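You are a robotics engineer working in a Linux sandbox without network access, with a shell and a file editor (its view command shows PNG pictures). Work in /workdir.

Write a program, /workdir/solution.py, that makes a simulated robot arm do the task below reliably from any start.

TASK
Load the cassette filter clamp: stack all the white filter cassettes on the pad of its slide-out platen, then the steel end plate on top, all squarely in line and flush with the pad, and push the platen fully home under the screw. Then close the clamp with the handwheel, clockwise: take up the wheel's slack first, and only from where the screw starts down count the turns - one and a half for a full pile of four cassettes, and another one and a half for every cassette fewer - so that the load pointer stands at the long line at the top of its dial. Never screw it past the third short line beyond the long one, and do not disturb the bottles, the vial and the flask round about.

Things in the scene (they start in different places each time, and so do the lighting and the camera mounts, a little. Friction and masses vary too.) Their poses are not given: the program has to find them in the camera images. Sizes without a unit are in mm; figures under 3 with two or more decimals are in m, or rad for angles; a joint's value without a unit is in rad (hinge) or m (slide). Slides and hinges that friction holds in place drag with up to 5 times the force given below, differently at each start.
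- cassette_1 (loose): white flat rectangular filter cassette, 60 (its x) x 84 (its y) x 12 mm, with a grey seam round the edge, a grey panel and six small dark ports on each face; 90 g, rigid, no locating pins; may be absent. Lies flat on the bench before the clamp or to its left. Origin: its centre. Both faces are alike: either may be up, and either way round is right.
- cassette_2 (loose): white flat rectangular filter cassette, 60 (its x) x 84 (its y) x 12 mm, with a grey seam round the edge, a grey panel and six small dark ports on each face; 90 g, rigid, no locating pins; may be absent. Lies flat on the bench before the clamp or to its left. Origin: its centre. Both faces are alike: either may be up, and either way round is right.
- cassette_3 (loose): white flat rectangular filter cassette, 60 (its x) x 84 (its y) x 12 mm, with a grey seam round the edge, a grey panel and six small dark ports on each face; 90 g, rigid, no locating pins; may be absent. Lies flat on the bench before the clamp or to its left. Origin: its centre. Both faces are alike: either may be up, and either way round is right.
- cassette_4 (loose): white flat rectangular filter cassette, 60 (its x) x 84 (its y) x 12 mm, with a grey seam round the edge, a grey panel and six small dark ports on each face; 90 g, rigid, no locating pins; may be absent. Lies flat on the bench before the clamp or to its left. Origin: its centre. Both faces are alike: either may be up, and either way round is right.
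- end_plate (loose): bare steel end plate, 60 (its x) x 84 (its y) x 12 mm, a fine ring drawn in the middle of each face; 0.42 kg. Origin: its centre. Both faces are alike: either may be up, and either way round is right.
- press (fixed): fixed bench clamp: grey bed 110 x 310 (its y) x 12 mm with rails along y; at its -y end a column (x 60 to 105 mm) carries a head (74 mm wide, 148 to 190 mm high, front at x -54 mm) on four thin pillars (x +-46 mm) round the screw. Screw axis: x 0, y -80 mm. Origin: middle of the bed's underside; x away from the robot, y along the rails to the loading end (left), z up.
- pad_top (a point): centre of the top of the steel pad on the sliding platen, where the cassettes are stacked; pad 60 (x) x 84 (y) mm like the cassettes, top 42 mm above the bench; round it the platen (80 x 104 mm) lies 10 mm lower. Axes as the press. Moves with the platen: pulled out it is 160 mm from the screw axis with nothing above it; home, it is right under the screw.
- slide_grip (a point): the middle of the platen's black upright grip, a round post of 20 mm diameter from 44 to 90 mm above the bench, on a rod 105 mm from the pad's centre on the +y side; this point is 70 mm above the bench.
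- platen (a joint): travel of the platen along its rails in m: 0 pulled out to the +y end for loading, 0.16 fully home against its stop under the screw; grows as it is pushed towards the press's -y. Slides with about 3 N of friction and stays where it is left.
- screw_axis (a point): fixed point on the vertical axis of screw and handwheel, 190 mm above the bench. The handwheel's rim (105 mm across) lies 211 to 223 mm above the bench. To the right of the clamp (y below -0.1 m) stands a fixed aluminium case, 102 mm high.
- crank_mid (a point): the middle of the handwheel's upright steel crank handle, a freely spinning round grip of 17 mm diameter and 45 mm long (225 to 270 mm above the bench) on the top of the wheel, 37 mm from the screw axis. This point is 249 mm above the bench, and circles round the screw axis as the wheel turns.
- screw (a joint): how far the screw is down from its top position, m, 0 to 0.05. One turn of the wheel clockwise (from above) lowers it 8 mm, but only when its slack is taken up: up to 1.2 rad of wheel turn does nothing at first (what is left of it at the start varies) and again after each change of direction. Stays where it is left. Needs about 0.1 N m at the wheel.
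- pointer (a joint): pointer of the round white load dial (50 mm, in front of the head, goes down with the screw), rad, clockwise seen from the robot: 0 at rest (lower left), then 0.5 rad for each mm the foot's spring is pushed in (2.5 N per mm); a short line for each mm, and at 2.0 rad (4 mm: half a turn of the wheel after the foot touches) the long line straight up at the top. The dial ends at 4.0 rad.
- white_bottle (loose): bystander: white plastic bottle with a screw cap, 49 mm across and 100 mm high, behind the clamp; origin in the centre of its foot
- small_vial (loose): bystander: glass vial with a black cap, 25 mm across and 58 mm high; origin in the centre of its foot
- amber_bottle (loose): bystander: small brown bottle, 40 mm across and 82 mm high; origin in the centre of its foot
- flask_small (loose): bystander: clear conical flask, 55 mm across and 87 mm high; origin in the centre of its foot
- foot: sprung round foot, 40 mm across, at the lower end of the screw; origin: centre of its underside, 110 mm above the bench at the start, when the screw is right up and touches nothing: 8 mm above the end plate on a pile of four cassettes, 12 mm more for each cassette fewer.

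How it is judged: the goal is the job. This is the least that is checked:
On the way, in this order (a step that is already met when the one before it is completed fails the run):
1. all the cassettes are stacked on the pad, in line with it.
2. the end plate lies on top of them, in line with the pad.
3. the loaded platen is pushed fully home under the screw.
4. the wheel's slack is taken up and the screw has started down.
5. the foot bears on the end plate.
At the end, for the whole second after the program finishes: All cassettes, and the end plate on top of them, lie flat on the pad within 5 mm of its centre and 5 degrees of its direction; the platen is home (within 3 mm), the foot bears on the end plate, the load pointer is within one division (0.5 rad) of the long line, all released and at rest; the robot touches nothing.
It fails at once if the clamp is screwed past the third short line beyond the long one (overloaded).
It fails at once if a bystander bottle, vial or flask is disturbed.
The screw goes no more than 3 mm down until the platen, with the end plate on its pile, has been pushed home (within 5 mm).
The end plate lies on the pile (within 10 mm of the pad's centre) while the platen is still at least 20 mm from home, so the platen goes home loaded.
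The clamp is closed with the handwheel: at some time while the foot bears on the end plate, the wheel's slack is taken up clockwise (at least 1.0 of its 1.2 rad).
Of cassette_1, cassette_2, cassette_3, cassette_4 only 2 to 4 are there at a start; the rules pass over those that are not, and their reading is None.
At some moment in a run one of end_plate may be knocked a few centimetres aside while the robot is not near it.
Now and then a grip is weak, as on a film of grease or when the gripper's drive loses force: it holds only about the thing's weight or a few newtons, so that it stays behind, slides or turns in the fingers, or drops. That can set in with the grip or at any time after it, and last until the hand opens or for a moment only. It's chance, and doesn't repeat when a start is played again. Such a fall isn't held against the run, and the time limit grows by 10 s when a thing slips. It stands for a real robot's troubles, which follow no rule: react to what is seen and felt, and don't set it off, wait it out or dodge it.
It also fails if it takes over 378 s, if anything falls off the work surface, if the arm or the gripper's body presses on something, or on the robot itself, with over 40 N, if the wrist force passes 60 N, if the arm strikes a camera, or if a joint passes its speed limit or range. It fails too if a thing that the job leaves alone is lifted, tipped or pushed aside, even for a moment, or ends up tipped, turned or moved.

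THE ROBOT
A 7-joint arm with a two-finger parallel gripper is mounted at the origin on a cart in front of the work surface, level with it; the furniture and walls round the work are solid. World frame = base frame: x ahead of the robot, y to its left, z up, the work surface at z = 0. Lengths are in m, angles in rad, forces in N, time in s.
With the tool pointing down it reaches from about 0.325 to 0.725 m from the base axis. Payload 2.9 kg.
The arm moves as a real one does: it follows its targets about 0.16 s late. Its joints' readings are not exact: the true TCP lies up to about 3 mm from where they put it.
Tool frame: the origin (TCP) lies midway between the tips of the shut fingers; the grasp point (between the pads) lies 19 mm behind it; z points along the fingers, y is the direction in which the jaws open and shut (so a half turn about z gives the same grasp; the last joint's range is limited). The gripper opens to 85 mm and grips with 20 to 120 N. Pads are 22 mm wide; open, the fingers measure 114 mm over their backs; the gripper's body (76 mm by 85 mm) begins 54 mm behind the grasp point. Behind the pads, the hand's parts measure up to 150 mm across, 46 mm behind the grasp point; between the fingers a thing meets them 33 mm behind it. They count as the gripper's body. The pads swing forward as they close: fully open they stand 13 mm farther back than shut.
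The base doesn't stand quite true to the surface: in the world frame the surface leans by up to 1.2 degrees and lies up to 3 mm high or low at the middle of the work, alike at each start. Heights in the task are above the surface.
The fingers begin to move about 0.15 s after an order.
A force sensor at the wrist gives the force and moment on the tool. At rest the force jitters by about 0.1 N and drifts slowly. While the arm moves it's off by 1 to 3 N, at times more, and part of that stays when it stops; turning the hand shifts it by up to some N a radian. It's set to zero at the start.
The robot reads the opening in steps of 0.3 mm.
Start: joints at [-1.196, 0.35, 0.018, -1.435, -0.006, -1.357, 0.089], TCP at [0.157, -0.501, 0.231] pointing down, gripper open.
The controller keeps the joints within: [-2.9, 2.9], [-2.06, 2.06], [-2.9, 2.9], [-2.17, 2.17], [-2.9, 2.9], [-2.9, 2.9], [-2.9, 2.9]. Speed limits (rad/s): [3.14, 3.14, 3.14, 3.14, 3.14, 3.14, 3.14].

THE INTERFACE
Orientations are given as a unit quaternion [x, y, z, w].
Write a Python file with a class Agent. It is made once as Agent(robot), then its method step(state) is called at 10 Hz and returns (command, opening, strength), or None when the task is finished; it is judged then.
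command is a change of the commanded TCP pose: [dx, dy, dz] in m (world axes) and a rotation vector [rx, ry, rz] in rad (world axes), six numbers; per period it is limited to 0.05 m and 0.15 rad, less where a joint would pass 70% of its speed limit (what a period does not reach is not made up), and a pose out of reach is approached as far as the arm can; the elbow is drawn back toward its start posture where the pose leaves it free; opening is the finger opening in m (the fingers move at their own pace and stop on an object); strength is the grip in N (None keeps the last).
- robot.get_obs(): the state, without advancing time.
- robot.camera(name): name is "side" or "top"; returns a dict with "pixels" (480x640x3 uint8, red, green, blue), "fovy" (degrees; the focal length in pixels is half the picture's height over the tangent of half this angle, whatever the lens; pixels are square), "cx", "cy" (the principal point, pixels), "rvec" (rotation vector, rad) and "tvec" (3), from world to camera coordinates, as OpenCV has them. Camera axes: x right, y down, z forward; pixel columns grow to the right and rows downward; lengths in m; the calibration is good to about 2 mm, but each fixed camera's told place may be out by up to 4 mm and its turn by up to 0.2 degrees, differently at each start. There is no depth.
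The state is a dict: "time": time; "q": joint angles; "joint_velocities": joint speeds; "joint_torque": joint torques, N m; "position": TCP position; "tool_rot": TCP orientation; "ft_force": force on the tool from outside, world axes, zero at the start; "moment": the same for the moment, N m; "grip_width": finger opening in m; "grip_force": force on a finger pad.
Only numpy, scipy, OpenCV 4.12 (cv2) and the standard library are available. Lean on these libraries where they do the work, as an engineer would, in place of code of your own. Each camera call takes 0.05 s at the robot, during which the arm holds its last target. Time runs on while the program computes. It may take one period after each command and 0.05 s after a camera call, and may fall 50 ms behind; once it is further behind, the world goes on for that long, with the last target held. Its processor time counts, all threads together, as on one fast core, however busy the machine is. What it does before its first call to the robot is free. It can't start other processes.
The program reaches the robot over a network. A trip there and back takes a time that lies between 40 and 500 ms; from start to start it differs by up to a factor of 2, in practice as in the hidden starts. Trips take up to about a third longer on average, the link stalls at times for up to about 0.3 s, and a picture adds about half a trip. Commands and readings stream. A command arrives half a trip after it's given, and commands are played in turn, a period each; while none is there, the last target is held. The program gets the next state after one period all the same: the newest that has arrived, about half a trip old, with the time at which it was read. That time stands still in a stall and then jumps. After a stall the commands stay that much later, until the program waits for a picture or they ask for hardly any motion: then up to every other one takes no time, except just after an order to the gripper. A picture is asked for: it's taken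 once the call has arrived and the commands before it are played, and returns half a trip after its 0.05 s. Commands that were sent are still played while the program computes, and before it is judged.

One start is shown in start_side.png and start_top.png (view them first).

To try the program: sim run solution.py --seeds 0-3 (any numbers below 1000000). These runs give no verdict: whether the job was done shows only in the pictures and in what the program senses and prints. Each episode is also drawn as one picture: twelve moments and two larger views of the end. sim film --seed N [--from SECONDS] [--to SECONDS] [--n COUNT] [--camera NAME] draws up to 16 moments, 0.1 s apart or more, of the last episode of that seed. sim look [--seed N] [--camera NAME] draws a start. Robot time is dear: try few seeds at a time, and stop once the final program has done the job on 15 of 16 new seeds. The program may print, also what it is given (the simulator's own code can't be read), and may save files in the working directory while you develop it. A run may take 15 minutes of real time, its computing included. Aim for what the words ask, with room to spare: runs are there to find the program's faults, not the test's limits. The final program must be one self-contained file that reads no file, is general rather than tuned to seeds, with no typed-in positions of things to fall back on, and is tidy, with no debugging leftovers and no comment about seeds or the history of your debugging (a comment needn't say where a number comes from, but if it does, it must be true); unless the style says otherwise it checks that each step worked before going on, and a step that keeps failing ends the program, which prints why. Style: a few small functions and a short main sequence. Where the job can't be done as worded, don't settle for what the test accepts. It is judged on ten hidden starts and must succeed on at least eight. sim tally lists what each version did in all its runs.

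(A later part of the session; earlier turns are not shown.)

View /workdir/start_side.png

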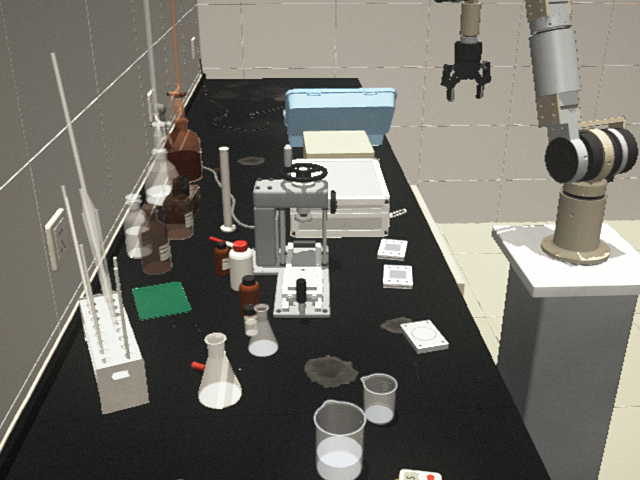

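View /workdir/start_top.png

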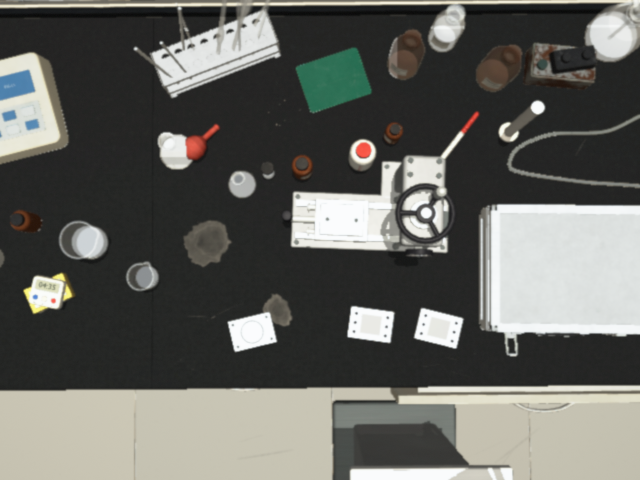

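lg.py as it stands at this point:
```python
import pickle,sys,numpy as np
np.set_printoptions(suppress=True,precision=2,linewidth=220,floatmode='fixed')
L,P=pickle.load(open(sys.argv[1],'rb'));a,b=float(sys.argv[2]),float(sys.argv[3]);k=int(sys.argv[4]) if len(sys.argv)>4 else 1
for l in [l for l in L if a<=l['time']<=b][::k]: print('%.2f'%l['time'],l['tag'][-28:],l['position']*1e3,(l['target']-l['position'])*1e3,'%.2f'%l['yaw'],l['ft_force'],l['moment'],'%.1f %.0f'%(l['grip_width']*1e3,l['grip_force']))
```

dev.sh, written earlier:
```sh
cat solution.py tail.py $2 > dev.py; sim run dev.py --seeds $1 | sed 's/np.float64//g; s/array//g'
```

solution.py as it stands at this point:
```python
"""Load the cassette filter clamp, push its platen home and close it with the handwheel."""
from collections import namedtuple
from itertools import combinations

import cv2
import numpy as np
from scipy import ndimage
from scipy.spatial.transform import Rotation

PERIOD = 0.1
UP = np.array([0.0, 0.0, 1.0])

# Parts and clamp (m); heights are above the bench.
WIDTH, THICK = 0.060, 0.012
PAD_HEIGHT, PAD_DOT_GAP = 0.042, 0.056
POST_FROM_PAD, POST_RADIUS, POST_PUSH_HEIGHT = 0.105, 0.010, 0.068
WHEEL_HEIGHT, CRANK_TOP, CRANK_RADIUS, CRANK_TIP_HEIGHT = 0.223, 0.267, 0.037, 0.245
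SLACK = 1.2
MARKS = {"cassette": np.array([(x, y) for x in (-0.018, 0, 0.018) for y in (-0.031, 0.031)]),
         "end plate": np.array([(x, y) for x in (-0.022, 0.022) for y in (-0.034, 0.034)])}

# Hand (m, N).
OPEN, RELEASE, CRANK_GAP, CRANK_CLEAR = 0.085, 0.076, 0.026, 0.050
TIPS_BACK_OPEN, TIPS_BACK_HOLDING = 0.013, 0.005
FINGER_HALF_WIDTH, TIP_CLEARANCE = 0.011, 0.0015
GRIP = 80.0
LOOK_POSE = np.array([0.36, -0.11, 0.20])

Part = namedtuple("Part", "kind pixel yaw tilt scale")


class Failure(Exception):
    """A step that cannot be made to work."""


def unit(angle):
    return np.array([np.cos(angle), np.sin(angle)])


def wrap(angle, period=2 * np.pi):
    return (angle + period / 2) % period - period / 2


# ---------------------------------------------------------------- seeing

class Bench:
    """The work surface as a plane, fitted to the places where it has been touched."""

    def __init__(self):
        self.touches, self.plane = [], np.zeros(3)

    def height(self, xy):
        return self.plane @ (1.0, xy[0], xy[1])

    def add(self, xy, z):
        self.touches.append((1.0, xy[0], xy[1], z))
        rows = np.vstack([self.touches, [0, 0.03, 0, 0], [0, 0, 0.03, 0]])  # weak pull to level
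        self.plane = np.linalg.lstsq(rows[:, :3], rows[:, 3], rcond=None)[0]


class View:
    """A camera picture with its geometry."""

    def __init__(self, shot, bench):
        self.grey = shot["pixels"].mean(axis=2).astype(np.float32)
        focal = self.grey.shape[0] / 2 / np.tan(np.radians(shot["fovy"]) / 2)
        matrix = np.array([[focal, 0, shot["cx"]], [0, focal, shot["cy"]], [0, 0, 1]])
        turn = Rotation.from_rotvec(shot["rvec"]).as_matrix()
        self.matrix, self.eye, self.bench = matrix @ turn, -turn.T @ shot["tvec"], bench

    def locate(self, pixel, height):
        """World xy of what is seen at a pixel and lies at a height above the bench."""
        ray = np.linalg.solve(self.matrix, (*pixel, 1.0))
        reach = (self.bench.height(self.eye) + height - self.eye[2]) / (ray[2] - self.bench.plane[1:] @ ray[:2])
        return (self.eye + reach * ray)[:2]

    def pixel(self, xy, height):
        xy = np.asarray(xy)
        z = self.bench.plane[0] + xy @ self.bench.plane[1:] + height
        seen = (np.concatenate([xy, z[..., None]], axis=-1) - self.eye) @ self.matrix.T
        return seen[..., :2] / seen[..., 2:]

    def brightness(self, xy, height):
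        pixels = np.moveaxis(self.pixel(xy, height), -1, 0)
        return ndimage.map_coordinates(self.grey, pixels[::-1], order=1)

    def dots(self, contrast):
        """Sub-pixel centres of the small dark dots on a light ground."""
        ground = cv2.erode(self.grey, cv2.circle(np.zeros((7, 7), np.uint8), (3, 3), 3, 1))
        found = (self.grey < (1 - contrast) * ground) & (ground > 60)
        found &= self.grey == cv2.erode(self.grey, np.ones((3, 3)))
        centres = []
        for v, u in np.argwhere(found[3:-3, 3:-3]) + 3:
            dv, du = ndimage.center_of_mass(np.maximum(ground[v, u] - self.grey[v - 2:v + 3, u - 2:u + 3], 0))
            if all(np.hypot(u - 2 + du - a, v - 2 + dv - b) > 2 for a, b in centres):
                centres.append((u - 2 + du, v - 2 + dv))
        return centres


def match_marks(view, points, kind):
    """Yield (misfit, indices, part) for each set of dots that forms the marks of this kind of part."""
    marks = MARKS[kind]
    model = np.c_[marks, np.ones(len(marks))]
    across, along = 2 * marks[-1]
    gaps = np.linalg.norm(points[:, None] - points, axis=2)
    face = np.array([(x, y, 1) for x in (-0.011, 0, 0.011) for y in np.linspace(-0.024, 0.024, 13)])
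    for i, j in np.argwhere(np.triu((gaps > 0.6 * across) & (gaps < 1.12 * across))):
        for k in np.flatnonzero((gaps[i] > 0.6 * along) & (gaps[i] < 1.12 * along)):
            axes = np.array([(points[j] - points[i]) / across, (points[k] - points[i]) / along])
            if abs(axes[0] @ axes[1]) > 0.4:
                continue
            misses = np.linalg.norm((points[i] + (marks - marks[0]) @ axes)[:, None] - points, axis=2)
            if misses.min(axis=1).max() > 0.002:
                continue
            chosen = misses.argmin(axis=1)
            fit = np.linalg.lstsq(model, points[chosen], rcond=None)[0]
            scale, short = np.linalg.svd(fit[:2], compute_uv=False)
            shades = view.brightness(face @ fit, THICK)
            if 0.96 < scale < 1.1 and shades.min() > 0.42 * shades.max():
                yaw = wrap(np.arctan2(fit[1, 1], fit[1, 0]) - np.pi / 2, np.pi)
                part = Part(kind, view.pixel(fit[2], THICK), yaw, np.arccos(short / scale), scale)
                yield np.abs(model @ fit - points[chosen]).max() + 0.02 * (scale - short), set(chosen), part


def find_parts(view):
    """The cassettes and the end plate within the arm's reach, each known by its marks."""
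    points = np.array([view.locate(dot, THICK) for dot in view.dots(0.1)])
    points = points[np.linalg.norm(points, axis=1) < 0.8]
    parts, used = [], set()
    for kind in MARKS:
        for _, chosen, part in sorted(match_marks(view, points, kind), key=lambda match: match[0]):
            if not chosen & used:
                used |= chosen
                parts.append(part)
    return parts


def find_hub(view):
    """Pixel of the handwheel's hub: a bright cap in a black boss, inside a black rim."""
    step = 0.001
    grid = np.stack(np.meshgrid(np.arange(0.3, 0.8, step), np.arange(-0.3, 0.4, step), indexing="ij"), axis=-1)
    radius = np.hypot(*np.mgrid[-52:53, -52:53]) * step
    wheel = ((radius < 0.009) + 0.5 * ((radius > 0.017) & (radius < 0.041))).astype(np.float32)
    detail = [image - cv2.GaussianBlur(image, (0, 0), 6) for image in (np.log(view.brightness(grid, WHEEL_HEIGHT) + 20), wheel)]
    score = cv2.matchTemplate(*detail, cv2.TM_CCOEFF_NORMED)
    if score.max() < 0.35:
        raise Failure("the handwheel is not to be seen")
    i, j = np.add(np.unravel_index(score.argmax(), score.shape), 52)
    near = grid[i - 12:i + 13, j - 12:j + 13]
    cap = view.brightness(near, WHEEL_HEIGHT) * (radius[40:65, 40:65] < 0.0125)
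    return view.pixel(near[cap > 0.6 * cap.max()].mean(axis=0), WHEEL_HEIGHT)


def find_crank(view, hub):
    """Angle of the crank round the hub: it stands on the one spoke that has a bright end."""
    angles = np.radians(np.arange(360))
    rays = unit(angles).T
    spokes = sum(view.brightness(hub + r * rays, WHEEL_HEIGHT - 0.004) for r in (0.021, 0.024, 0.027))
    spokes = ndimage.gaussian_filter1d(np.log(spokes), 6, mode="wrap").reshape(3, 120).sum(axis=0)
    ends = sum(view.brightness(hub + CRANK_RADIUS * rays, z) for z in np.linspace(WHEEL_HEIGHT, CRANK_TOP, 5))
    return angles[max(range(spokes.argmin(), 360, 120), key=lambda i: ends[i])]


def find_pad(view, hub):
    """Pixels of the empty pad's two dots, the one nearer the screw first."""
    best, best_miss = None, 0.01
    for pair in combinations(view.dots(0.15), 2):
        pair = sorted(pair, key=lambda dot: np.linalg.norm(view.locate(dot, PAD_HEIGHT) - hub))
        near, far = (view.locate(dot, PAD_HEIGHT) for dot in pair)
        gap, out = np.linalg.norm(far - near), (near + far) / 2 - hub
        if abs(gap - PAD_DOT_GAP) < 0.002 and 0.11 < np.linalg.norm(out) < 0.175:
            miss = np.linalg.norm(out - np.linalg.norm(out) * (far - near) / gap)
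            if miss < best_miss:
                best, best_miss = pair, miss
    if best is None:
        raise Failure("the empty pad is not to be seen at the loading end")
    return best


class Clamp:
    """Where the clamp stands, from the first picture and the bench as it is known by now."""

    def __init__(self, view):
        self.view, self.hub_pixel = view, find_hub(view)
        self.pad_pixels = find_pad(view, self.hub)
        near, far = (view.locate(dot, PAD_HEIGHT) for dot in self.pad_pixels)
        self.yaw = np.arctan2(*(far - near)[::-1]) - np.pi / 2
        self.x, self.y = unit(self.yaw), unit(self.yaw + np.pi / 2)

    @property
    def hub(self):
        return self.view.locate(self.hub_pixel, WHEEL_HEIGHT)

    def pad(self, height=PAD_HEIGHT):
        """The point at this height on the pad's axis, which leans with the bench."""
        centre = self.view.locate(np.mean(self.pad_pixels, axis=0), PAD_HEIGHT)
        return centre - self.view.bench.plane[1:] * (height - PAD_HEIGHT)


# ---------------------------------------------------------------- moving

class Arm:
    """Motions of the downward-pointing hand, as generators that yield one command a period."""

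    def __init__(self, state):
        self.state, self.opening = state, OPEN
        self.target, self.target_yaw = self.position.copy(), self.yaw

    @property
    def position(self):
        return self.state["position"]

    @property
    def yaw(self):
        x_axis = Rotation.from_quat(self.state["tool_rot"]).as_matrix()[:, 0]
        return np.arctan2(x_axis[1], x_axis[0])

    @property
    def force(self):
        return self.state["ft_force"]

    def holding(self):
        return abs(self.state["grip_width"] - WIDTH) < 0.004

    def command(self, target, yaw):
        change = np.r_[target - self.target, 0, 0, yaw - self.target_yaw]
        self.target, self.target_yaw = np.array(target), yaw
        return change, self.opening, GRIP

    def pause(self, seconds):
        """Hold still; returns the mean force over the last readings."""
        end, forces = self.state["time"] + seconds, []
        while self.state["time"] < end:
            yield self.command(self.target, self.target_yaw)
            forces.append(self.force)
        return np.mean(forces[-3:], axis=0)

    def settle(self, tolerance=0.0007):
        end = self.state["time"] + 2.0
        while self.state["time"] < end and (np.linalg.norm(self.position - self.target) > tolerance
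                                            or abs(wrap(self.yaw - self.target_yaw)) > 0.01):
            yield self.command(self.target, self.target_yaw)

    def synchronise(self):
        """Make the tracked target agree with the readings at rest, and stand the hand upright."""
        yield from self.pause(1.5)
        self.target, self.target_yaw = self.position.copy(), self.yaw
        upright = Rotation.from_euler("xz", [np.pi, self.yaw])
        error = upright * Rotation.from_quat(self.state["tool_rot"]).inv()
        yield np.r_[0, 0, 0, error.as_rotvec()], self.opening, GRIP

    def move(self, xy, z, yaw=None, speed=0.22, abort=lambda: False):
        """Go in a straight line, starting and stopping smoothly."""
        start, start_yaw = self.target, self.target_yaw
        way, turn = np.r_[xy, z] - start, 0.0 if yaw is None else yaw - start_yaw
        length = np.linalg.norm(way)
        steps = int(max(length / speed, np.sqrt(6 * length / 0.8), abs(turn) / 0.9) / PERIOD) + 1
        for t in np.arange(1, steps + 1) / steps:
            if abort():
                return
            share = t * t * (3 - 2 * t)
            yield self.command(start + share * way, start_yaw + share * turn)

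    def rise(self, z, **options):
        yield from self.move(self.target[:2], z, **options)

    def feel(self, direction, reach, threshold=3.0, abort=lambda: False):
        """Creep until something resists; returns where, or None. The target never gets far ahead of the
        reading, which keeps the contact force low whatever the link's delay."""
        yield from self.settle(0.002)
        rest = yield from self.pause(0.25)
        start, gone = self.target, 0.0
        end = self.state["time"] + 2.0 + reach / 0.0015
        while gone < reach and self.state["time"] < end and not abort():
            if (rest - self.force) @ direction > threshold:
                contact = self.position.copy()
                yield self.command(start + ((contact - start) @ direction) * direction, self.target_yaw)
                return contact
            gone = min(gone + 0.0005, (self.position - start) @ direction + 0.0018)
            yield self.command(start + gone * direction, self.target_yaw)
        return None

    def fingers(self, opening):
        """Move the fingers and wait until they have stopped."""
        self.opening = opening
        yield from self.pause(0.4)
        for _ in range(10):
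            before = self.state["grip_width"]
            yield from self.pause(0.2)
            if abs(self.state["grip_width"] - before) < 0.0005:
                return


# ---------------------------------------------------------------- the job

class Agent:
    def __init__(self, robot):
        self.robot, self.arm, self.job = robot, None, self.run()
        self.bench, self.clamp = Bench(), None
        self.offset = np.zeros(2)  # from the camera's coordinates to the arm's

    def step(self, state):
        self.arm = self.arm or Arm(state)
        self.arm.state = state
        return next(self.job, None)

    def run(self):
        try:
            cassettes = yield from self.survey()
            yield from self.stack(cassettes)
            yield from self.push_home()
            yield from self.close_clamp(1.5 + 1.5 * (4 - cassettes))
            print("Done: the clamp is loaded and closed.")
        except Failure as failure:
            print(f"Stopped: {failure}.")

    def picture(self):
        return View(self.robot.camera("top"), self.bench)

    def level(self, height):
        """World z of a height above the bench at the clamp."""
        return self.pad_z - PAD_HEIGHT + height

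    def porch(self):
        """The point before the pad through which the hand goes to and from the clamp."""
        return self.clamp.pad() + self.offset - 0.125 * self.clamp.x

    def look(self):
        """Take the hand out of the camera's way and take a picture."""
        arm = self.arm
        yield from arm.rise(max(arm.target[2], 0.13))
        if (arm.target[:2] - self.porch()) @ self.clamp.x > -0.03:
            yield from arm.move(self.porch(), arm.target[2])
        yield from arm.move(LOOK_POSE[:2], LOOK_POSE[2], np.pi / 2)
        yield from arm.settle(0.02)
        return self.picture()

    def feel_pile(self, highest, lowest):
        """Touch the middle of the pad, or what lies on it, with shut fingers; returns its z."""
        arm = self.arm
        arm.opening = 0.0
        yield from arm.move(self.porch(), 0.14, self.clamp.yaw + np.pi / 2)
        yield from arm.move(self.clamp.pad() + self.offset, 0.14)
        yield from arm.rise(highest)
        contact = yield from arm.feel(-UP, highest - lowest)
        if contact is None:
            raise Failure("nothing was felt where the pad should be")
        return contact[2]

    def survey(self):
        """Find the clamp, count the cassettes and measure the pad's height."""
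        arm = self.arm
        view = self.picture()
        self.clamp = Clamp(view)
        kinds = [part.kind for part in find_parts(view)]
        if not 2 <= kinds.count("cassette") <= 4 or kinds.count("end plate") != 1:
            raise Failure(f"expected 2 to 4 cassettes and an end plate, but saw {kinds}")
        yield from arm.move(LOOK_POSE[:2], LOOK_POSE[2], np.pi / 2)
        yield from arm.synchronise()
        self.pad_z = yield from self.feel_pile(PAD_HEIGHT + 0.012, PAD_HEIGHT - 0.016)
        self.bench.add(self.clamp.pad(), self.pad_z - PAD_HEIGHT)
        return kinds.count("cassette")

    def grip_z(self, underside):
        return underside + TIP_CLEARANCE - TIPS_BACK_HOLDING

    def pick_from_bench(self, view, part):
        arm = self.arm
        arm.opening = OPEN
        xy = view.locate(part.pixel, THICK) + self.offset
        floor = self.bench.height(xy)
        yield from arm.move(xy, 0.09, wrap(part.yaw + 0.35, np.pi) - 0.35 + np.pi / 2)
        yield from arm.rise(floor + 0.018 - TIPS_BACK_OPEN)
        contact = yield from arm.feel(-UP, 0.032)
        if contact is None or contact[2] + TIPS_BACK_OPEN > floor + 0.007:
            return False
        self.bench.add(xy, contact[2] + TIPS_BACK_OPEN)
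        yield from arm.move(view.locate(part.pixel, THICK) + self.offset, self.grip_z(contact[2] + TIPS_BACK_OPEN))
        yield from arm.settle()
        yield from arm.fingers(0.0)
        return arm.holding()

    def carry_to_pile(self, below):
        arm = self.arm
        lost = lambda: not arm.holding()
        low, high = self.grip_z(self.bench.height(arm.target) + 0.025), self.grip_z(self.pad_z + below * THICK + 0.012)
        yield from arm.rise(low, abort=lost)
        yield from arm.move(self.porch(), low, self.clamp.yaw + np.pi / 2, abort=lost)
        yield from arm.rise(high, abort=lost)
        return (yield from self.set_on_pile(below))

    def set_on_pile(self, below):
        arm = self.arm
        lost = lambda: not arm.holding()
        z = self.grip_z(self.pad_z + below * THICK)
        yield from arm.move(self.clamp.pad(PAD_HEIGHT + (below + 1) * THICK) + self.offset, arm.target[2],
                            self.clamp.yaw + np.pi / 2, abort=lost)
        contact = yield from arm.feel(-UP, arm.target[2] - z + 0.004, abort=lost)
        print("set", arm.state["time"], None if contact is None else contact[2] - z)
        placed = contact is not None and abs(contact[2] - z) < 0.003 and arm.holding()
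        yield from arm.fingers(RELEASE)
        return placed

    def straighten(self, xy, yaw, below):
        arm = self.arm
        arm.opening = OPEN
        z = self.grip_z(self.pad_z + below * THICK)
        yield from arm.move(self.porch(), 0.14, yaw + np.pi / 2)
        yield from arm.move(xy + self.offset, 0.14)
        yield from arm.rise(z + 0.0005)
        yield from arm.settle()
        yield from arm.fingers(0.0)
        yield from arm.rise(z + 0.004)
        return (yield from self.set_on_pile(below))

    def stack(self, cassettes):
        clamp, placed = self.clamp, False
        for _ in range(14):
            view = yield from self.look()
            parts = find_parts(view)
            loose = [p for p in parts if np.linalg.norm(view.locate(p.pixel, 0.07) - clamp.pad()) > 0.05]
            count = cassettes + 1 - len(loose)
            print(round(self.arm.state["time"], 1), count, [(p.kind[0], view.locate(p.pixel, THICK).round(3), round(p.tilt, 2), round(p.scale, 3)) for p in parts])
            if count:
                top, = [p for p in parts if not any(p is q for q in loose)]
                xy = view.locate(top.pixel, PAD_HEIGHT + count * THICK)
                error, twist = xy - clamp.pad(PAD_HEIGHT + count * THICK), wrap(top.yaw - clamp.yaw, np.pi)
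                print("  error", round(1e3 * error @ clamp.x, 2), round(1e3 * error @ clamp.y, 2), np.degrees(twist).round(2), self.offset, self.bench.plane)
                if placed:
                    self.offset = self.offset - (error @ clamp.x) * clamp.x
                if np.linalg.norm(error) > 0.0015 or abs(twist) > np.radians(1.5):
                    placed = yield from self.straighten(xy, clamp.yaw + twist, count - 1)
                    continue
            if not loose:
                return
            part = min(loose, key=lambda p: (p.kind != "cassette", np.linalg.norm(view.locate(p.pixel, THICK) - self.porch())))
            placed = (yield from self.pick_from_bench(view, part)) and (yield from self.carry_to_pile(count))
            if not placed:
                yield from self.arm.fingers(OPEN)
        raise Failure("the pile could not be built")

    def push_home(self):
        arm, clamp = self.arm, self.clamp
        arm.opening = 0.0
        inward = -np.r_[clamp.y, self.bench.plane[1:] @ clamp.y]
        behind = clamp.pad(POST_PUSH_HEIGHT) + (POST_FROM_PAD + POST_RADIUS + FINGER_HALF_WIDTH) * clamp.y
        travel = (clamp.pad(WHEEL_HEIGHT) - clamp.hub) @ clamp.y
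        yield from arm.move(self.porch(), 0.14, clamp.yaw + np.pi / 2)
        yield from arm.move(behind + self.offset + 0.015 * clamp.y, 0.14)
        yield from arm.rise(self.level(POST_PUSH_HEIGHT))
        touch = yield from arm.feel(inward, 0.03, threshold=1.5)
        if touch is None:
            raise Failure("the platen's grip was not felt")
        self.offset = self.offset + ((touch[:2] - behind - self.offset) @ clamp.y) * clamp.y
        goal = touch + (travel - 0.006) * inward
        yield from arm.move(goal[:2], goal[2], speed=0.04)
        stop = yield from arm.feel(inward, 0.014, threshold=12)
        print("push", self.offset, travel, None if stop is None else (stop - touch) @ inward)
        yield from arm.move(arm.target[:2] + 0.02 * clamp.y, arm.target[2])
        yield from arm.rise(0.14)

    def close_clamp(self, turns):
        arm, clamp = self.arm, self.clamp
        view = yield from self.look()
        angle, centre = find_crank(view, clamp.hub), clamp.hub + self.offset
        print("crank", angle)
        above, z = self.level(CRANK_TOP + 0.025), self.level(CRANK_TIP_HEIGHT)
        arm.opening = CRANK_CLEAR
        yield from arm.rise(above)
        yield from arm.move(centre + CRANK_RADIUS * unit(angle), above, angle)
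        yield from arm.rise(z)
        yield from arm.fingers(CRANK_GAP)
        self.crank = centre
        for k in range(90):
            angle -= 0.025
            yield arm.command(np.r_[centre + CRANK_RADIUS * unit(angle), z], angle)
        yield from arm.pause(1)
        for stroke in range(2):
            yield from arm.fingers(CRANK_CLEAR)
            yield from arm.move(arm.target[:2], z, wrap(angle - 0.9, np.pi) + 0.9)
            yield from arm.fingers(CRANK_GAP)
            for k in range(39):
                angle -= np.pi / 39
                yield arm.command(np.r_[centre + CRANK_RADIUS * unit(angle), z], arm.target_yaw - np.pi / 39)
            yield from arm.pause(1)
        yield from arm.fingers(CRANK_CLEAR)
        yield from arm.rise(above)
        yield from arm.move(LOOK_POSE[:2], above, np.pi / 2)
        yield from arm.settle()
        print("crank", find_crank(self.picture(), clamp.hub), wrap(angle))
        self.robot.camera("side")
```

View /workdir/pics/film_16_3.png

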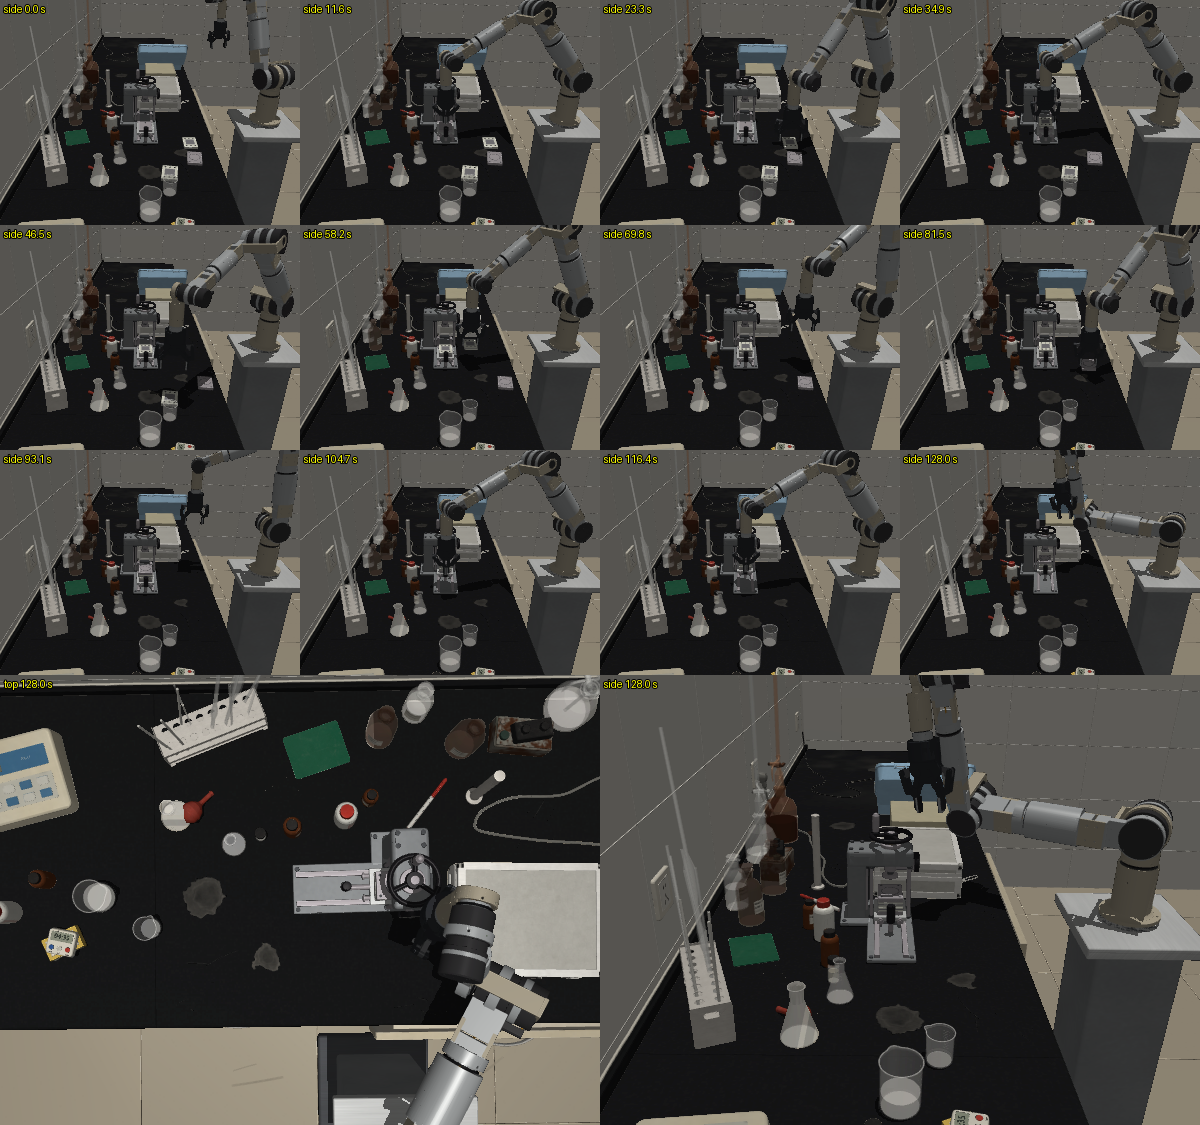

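```bash
cd /workdir; cat > gr.py <<'E'
import pickle,sys,numpy as np
for f in sys.argv[1:]:
    L,P=pickle.load(open(f,'rb'));print(f);last=None
    for l in L:
        held=l['opening']==0 and 'feel_pile' not in l['tag'] and 'push' not in l['tag'] and l['grip_width']<.064 and ('stack' in l['tag']) and 'look' not in l['tag']
        cur=(round(l['grip_width']*1e3),int(round(l['grip_force']/4)*4)) if held else None
        if cur!=last:
            print(('%.1f:%s '%(l['time'],cur)) if cur else '| %.1f\n'%l['time'],end='')
        last=cur
E
python3 gr.py data/run_*; python3 lg.py data/run_9876341213.pkl 148 161 3
```

```text
data/run_9876091989.pkl
29.7:(58, 88) 30.0:(59, 16) 30.1:(60, 16) | 38.9
54.4:(60, 4) 54.5:(58, 88) | 63.3
79.7:(57, 92) | 88.6
data/run_9876341213.pkl
31.4:(60, 4) 31.5:(58, 88) | 40.2
50.5:(62, 0) 50.6:(58, 88) 50.7:(58, 92) 51.5:(58, 88) | 53.8
64.1:(58, 88) 64.2:(58, 92) 64.4:(59, 16) 64.5:(60, 16) | 68.7
85.5:(58, 88) | 94.7
110.6:(58, 88) 111.0:(59, 32) 111.2:(59, 20) | 120.0
129.8:(58, 88) 130.2:(60, 4) 131.2:(60, 0) 131.4:(60, 4) | 135.2
151.2:(59, 44) 151.3:(57, 92) | 159.8
148.03 stack/pick_from_bench/feel [416.33 238.30 -14.26] [ 0.17  0.00 -1.80] 1.35 [0.74 0.01 0.04] [ 0.01 -0.03  0.01] 84.9 0
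148.32 stack/pick_from_bench/feel [416.34 238.30 -15.23] [ 0.16 -0.00 -1.80] 1.35 [0.83 0.01 0.05] [-0.01 -0.04 -0.00] 84.9 0
148.63 stack/pick_from_bench/feel [416.35 238.31 -16.22] [ 0.15 -0.01 -1.80] 1.35 [0.79 0.06 0.30] [ 0.01 -0.03  0.02] 84.9 0
148.88 stack/pick_from_bench/feel [416.38 238.29 -17.07] [ 0.11  0.01 -1.80] 1.35 [ 0.75 -0.02  0.27] [ 0.00 -0.03  0.01] 84.9 0
149.22 stack/pick_from_bench/feel [416.42 238.33 -18.36] [ 0.07 -0.03 -1.80] 1.35 [0.51 0.18 0.30] [-0.00 -0.04  0.01] 84.9 0
149.52 stack/pick_from_bench/feel [416.50 238.37 -19.18] [ 0.00 -0.07  0.00] 1.35 [-0.30 -0.20  4.06] [-0.03 -0.03 -0.01] 84.9 2
149.83 stack/pick_from_bench/move [416.50 238.34 -19.28] [-0.01 -0.04  9.60] 1.35 [-1.58 -0.14  9.67] [-0.06 -0.10 -0.02] 84.9 5
150.13 stack/pick_from_bench/settle [416.07 238.04 -18.72] [0.42 0.26 9.04] 1.35 [ 0.89  0.04 -0.34] [ 0.02 -0.03  0.02] 84.9 0
150.39 stack/pick_from_bench/settle [416.11 237.98 -11.72] [0.39 0.32 2.04] 1.35 [ 0.90 -0.24  0.40] [ 0.01 -0.03  0.01] 84.9 0
150.73 ick_from_bench/fingers/pause [416.32 238.28  -9.85] [0.18 0.02 0.16] 1.35 [ 0.85 -0.11  0.28] [ 0.00 -0.04  0.01] 84.9 0
151.01 ick_from_bench/fingers/pause [416.34 238.30  -9.69] [ 0.15 -0.00  0.01] 1.35 [ 0.90 -0.08  0.22] [-0.01 -0.03  0.01] 84.9 0
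151.32 ick_from_bench/fingers/pause [416.93 238.72  -8.74] [-0.43 -0.41 -0.94] 1.35 [ 0.64 -0.22  3.36] [-0.04  0.11  0.01] 57.3 92
151.63 tack/carry_to_pile/rise/move [416.94 238.69  -8.71] [-0.45 -0.39  7.84] 1.35 [1.01 0.01 1.09] [0.05 0.05 0.01] 57.3 92
151.92 tack/carry_to_pile/rise/move [416.96 238.71  -8.70] [-0.46 -0.41 24.03] 1.35 [1.08 0.00 0.34] [0.05 0.04 0.02] 57.3 92
152.19 stack/carry_to_pile/move [414.24 237.04   2.68] [24.19 -9.84 12.65] 1.35 [ 1.15 -0.43 -5.07] [ 0.01 -0.05  0.01] 57.3 91
152.53 stack/carry_to_pile/move [420.75 236.53  15.77] [ 61.54 -31.52  -0.44] 1.35 [-0.14  0.79 -5.08] [0.08 0.06 0.01] 57.3 91
152.78 stack/carry_to_pile/move [447.75 223.23  18.30] [ 67.45 -34.87  -2.96] 1.39 [ 0.47  0.34 -4.73] [0.04 0.00 0.00] 57.3 91
153.12 tack/carry_to_pile/rise/move [496.07 198.25  18.40] [ 21.97 -11.33   7.32] 1.44 [ 1.34  0.26 -4.49] [ 0.02 -0.04 -0.00] 57.3 91
153.41 tack/carry_to_pile/rise/move [516.85 185.27  17.21] [ 1.19  1.64 43.56] 1.47 [ 1.20  0.68 -4.77] [ 0.08 -0.04  0.00] 57.3 91
153.72 tack/carry_to_pile/rise/move [515.95 187.46  29.21] [ 2.09 -0.55 52.58] 1.48 [ 1.35  0.47 -5.55] [ 0.05 -0.04  0.01] 57.3 91
154.03 rry_to_pile/set_on_pile/move [517.23 189.35  65.07] [27.59 -5.10 16.72] 1.48 [ 1.19  0.11 -4.83] [ 0.03 -0.05  0.01] 57.3 91
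154.29 rry_to_pile/set_on_pile/move [519.29 187.55  80.48] [79.08 -8.64  1.32] 1.48 [ 0.31  0.40 -5.70] [0.03 0.01 0.00] 57.3 91
154.57 rry_to_pile/set_on_pile/move [546.40 184.49  85.38] [92.14 -9.59 -3.58] 1.48 [-0.42  0.47 -5.42] [0.03 0.03 0.01] 57.3 91
154.90 pile/set_on_pile/feel/settle [602.59 178.85  85.49] [39.43 -4.30 -3.69] 1.48 [ 0.58  0.22 -5.18] [ 0.01 -0.03  0.01] 57.3 91
155.23 pile/set_on_pile/feel/settle [640.07 171.85  84.84] [ 1.95  2.70 -3.04] 1.47 [ 1.10  0.64 -4.65] [ 0.04 -0.10  0.00] 57.3 91
155.53 _pile/set_on_pile/feel/pause [641.89 174.18  82.48] [ 0.12  0.37 -0.69] 1.48 [ 0.31  0.58 -5.68] [ 0.02 -0.02  0.01] 57.3 91
155.82 rry_to_pile/set_on_pile/feel [641.50 176.24  82.02] [ 0.51 -1.69 -0.72] 1.48 [ 0.68 -0.14 -4.94] [-0.02 -0.02  0.01] 57.3 91
156.10 rry_to_pile/set_on_pile/feel [641.75 176.05  81.93] [ 0.27 -1.50 -1.80] 1.48 [ 0.97  0.09 -4.88] [ 0.03 -0.03  0.00] 57.3 91
156.43 rry_to_pile/set_on_pile/feel [642.35 174.60  81.94] [-0.33 -0.05 -1.80] 1.48 [ 0.96  0.32 -4.87] [ 0.03 -0.05  0.01] 57.3 91
156.68 rry_to_pile/set_on_pile/feel [642.91 174.71  81.78] [-0.90 -0.15 -1.80] 1.48 [ 0.99  0.41 -4.41] [ 0.02 -0.07  0.00] 57.3 91
157.03 rry_to_pile/set_on_pile/feel [642.03 174.56  80.21] [-0.01 -0.01 -1.73] 1.48 [ 0.93  0.09 -4.65] [ 0.05 -0.04  0.01] 57.3 91
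157.28 rry_to_pile/set_on_pile/feel [641.94 174.55  79.60] [ 0.08  0.00 -1.80] 1.48 [ 0.76  0.29 -4.72] [ 0.03 -0.04 -0.02] 57.3 91
157.62 rry_to_pile/set_on_pile/feel [641.84 174.52  78.12] [ 0.18  0.03 -1.80] 1.48 [ 0.79  0.47 -4.72] [ 0.03 -0.04  0.02] 57.3 91
157.90 rry_to_pile/set_on_pile/feel [641.86 174.54  77.22] [ 0.15  0.01 -1.80] 1.48 [ 0.89  0.36 -4.84] [ 0.03 -0.04  0.01] 57.3 91
158.21 rry_to_pile/set_on_pile/feel [641.87 174.54  76.08] [ 0.14  0.01 -1.80] 1.48 [ 0.82  0.38 -4.80] [ 0.03 -0.04  0.02] 57.3 91
158.53 rry_to_pile/set_on_pile/feel [641.85 174.55  74.85] [ 0.17  0.01 -1.73] 1.48 [ 0.86  0.07 -4.60] [ 0.03 -0.03  0.02] 57.3 91
158.81 rry_to_pile/set_on_pile/feel [641.86 174.54  73.89] [ 0.16  0.01 -1.80] 1.48 [ 0.61  0.34 -4.77] [ 0.02 -0.03  0.00] 57.3 91
159.13 rry_to_pile/set_on_pile/feel [641.86 174.53  72.67] [ 0.15  0.02 -1.80] 1.48 [ 0.74  0.32 -4.85] [ 0.03 -0.03  0.01] 57.3 91
159.42 rry_to_pile/set_on_pile/feel [641.89 174.51  71.67] [ 0.12  0.04 -1.80] 1.48 [ 0.76  0.24 -4.76] [ 0.04 -0.02  0.00] 57.3 91
159.71 rry_to_pile/set_on_pile/feel [642.07 174.54  71.16] [-0.06  0.02  0.00] 1.48 [-0.01  0.33 -1.98] [0.04 0.01 0.01] 57.3 92
160.03 le/set_on_pile/fingers/pause [642.04 174.54  71.03] [-0.02  0.02  0.13] 1.48 [-0.64  0.52  4.18] [0.08 0.05 0.00] 57.3 92
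160.33 le/set_on_pile/fingers/pause [642.57 174.49  70.25] [-0.55  0.06  0.91] 1.48 [ 0.92 -0.06  0.76] [ 0.01 -0.05  0.02] 74.8 0
160.63 le/set_on_pile/fingers/pause [641.95 174.42  70.14] [0.06 0.13 1.02] 1.48 [0.73 0.08 0.03] [ 0.01 -0.02  0.01] 76.0 0
160.93 stack/look/rise/move [641.43 174.52  70.07] [ 0.59  0.03 24.25] 1.48 [ 0.68  0.08 -0.14] [ 0.02 -0.03  0.01] 76.0 0
```

```bash
cd /workdir; python3 - <<'E'
s=open('solution.py').read()
s=s.replace("angle, centre = find_crank(view, clamp.hub),","angle, centre = wrap(find_crank(view, clamp.hub)),")
open('solution.py','w').write(s)
E
cat > x1.py <<'E'
class Agent(Agent):
    def run(s):
        s.robot.camera('side')
        yield from s.survey()
        s.offset=np.array([.0004,.0045]) if s.clamp.yaw>0 else np.array([.005,-.0004])
        yield from s.close_clamp(1.5)
E
sh dev.sh 3-4 x1.py
```

```text
seed 3: ran (63.73 s)
  peaks (forces smoothed over 0.04 s; joint_speed as a share of its limit): {'wrist_N': 8.42, 'joint_speed': 0.47}
  printed:
    /workdir/data/run_501869487.pkl
    crank -0.08726646259971638
    crank 4.066617157146788 -2.3372664625996933
seed 4: ran (66.08 s)
  peaks (forces smoothed over 0.04 s; joint_speed as a share of its limit): {'wrist_N': 7.32, 'joint_speed': 0.48}
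  printed:
    /workdir/data/run_501941667.pkl
    crank -0.2792526803190931
    crank 3.857177646907468 -2.5292526803190682
seed 3 drawn, picture: /workdir/pics/film_18_3.png
seed 4 drawn, picture: /workdir/pics/film_18_4.png
2 run
```

```bash
cd /workdir; cat > pl.py <<'E'
import pickle,sys,numpy as np,cv2
def plot(series,t,h=260,w=1500,lim=None):
    im=np.full((h,w,3),255,'u1');lo,hi=lim
    X=((t-t[0])/(t[-1]-t[0])*(w-1)).astype(int)
    for g in np.linspace(lo,hi,9):
        y=int((hi-g)/(hi-lo)*(h-1));cv2.line(im,(0,y),(w,y),(220,220,220));cv2.putText(im,'%.1f'%g,(0,y-2),0,.4,(0,0,0))
    for s in range(int(t[0])+1,int(t[-1])):
        x=int((s-t[0])/(t[-1]-t[0])*(w-1));cv2.line(im,(x,0),(x,h),(235,235,235))
        if s%2==0:cv2.putText(im,str(s),(x,h-2),0,.35,(0,0,0))
    for s,c in zip(series,[(0,0,255),(0,160,0),(255,0,0),(0,0,0),(0,170,220)]):
        cv2.polylines(im,[np.c_[X,(hi-s)/(hi-lo)*(h-1)].astype('i4')],False,c)
    return im
if __name__=='__main__':
  out=[]
  for f in sys.argv[2:]:
    L,P=pickle.load(open(f,'rb'));L=[l for l in L if 'close_clamp' in l['tag'] and .23<l['position'][2]<.26 and l['position'][0]>.53]
    L=[l for l in L if l['time']<L[0]['time']+float(sys.argv[1])]
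    G=lambda k:np.array([l[k] for l in L]);t=G('time');p=G('position');T=G('target')
    A=np.c_[2*T[:,:2],np.ones(len(T))];c=np.linalg.lstsq(A,(T[:,:2]**2).sum(1),rcond=None)[0][:2]
    d=p[:,:2]-c;a=np.unwrap(np.arctan2(d[:,1],d[:,0]));r=np.hypot(*d.T);F=G('ft_force')-G('ft_force')[8];M=G('moment')-G('moment')[8]
    ft=-F[:,0]*np.sin(a)+F[:,1]*np.cos(a);fr=F[:,0]*np.cos(a)+F[:,1]*np.sin(a)
    mt=-(M[:,0]*np.cos(a)+M[:,1]*np.sin(a))/-.185
    out+=[plot([ft,fr,mt,G('grip_force')],t,lim=(-4,12)),plot([a-a[0],r*1e3-37,(G('grip_width')*1e3-26)],t,lim=(-8,8))]
  cv2.imwrite('pics/a.png',np.vstack(out))
E
python3 pl.py 45 data/run_501869487.pkl data/run_501941667.pkl
```

View /workdir/pics/a.png

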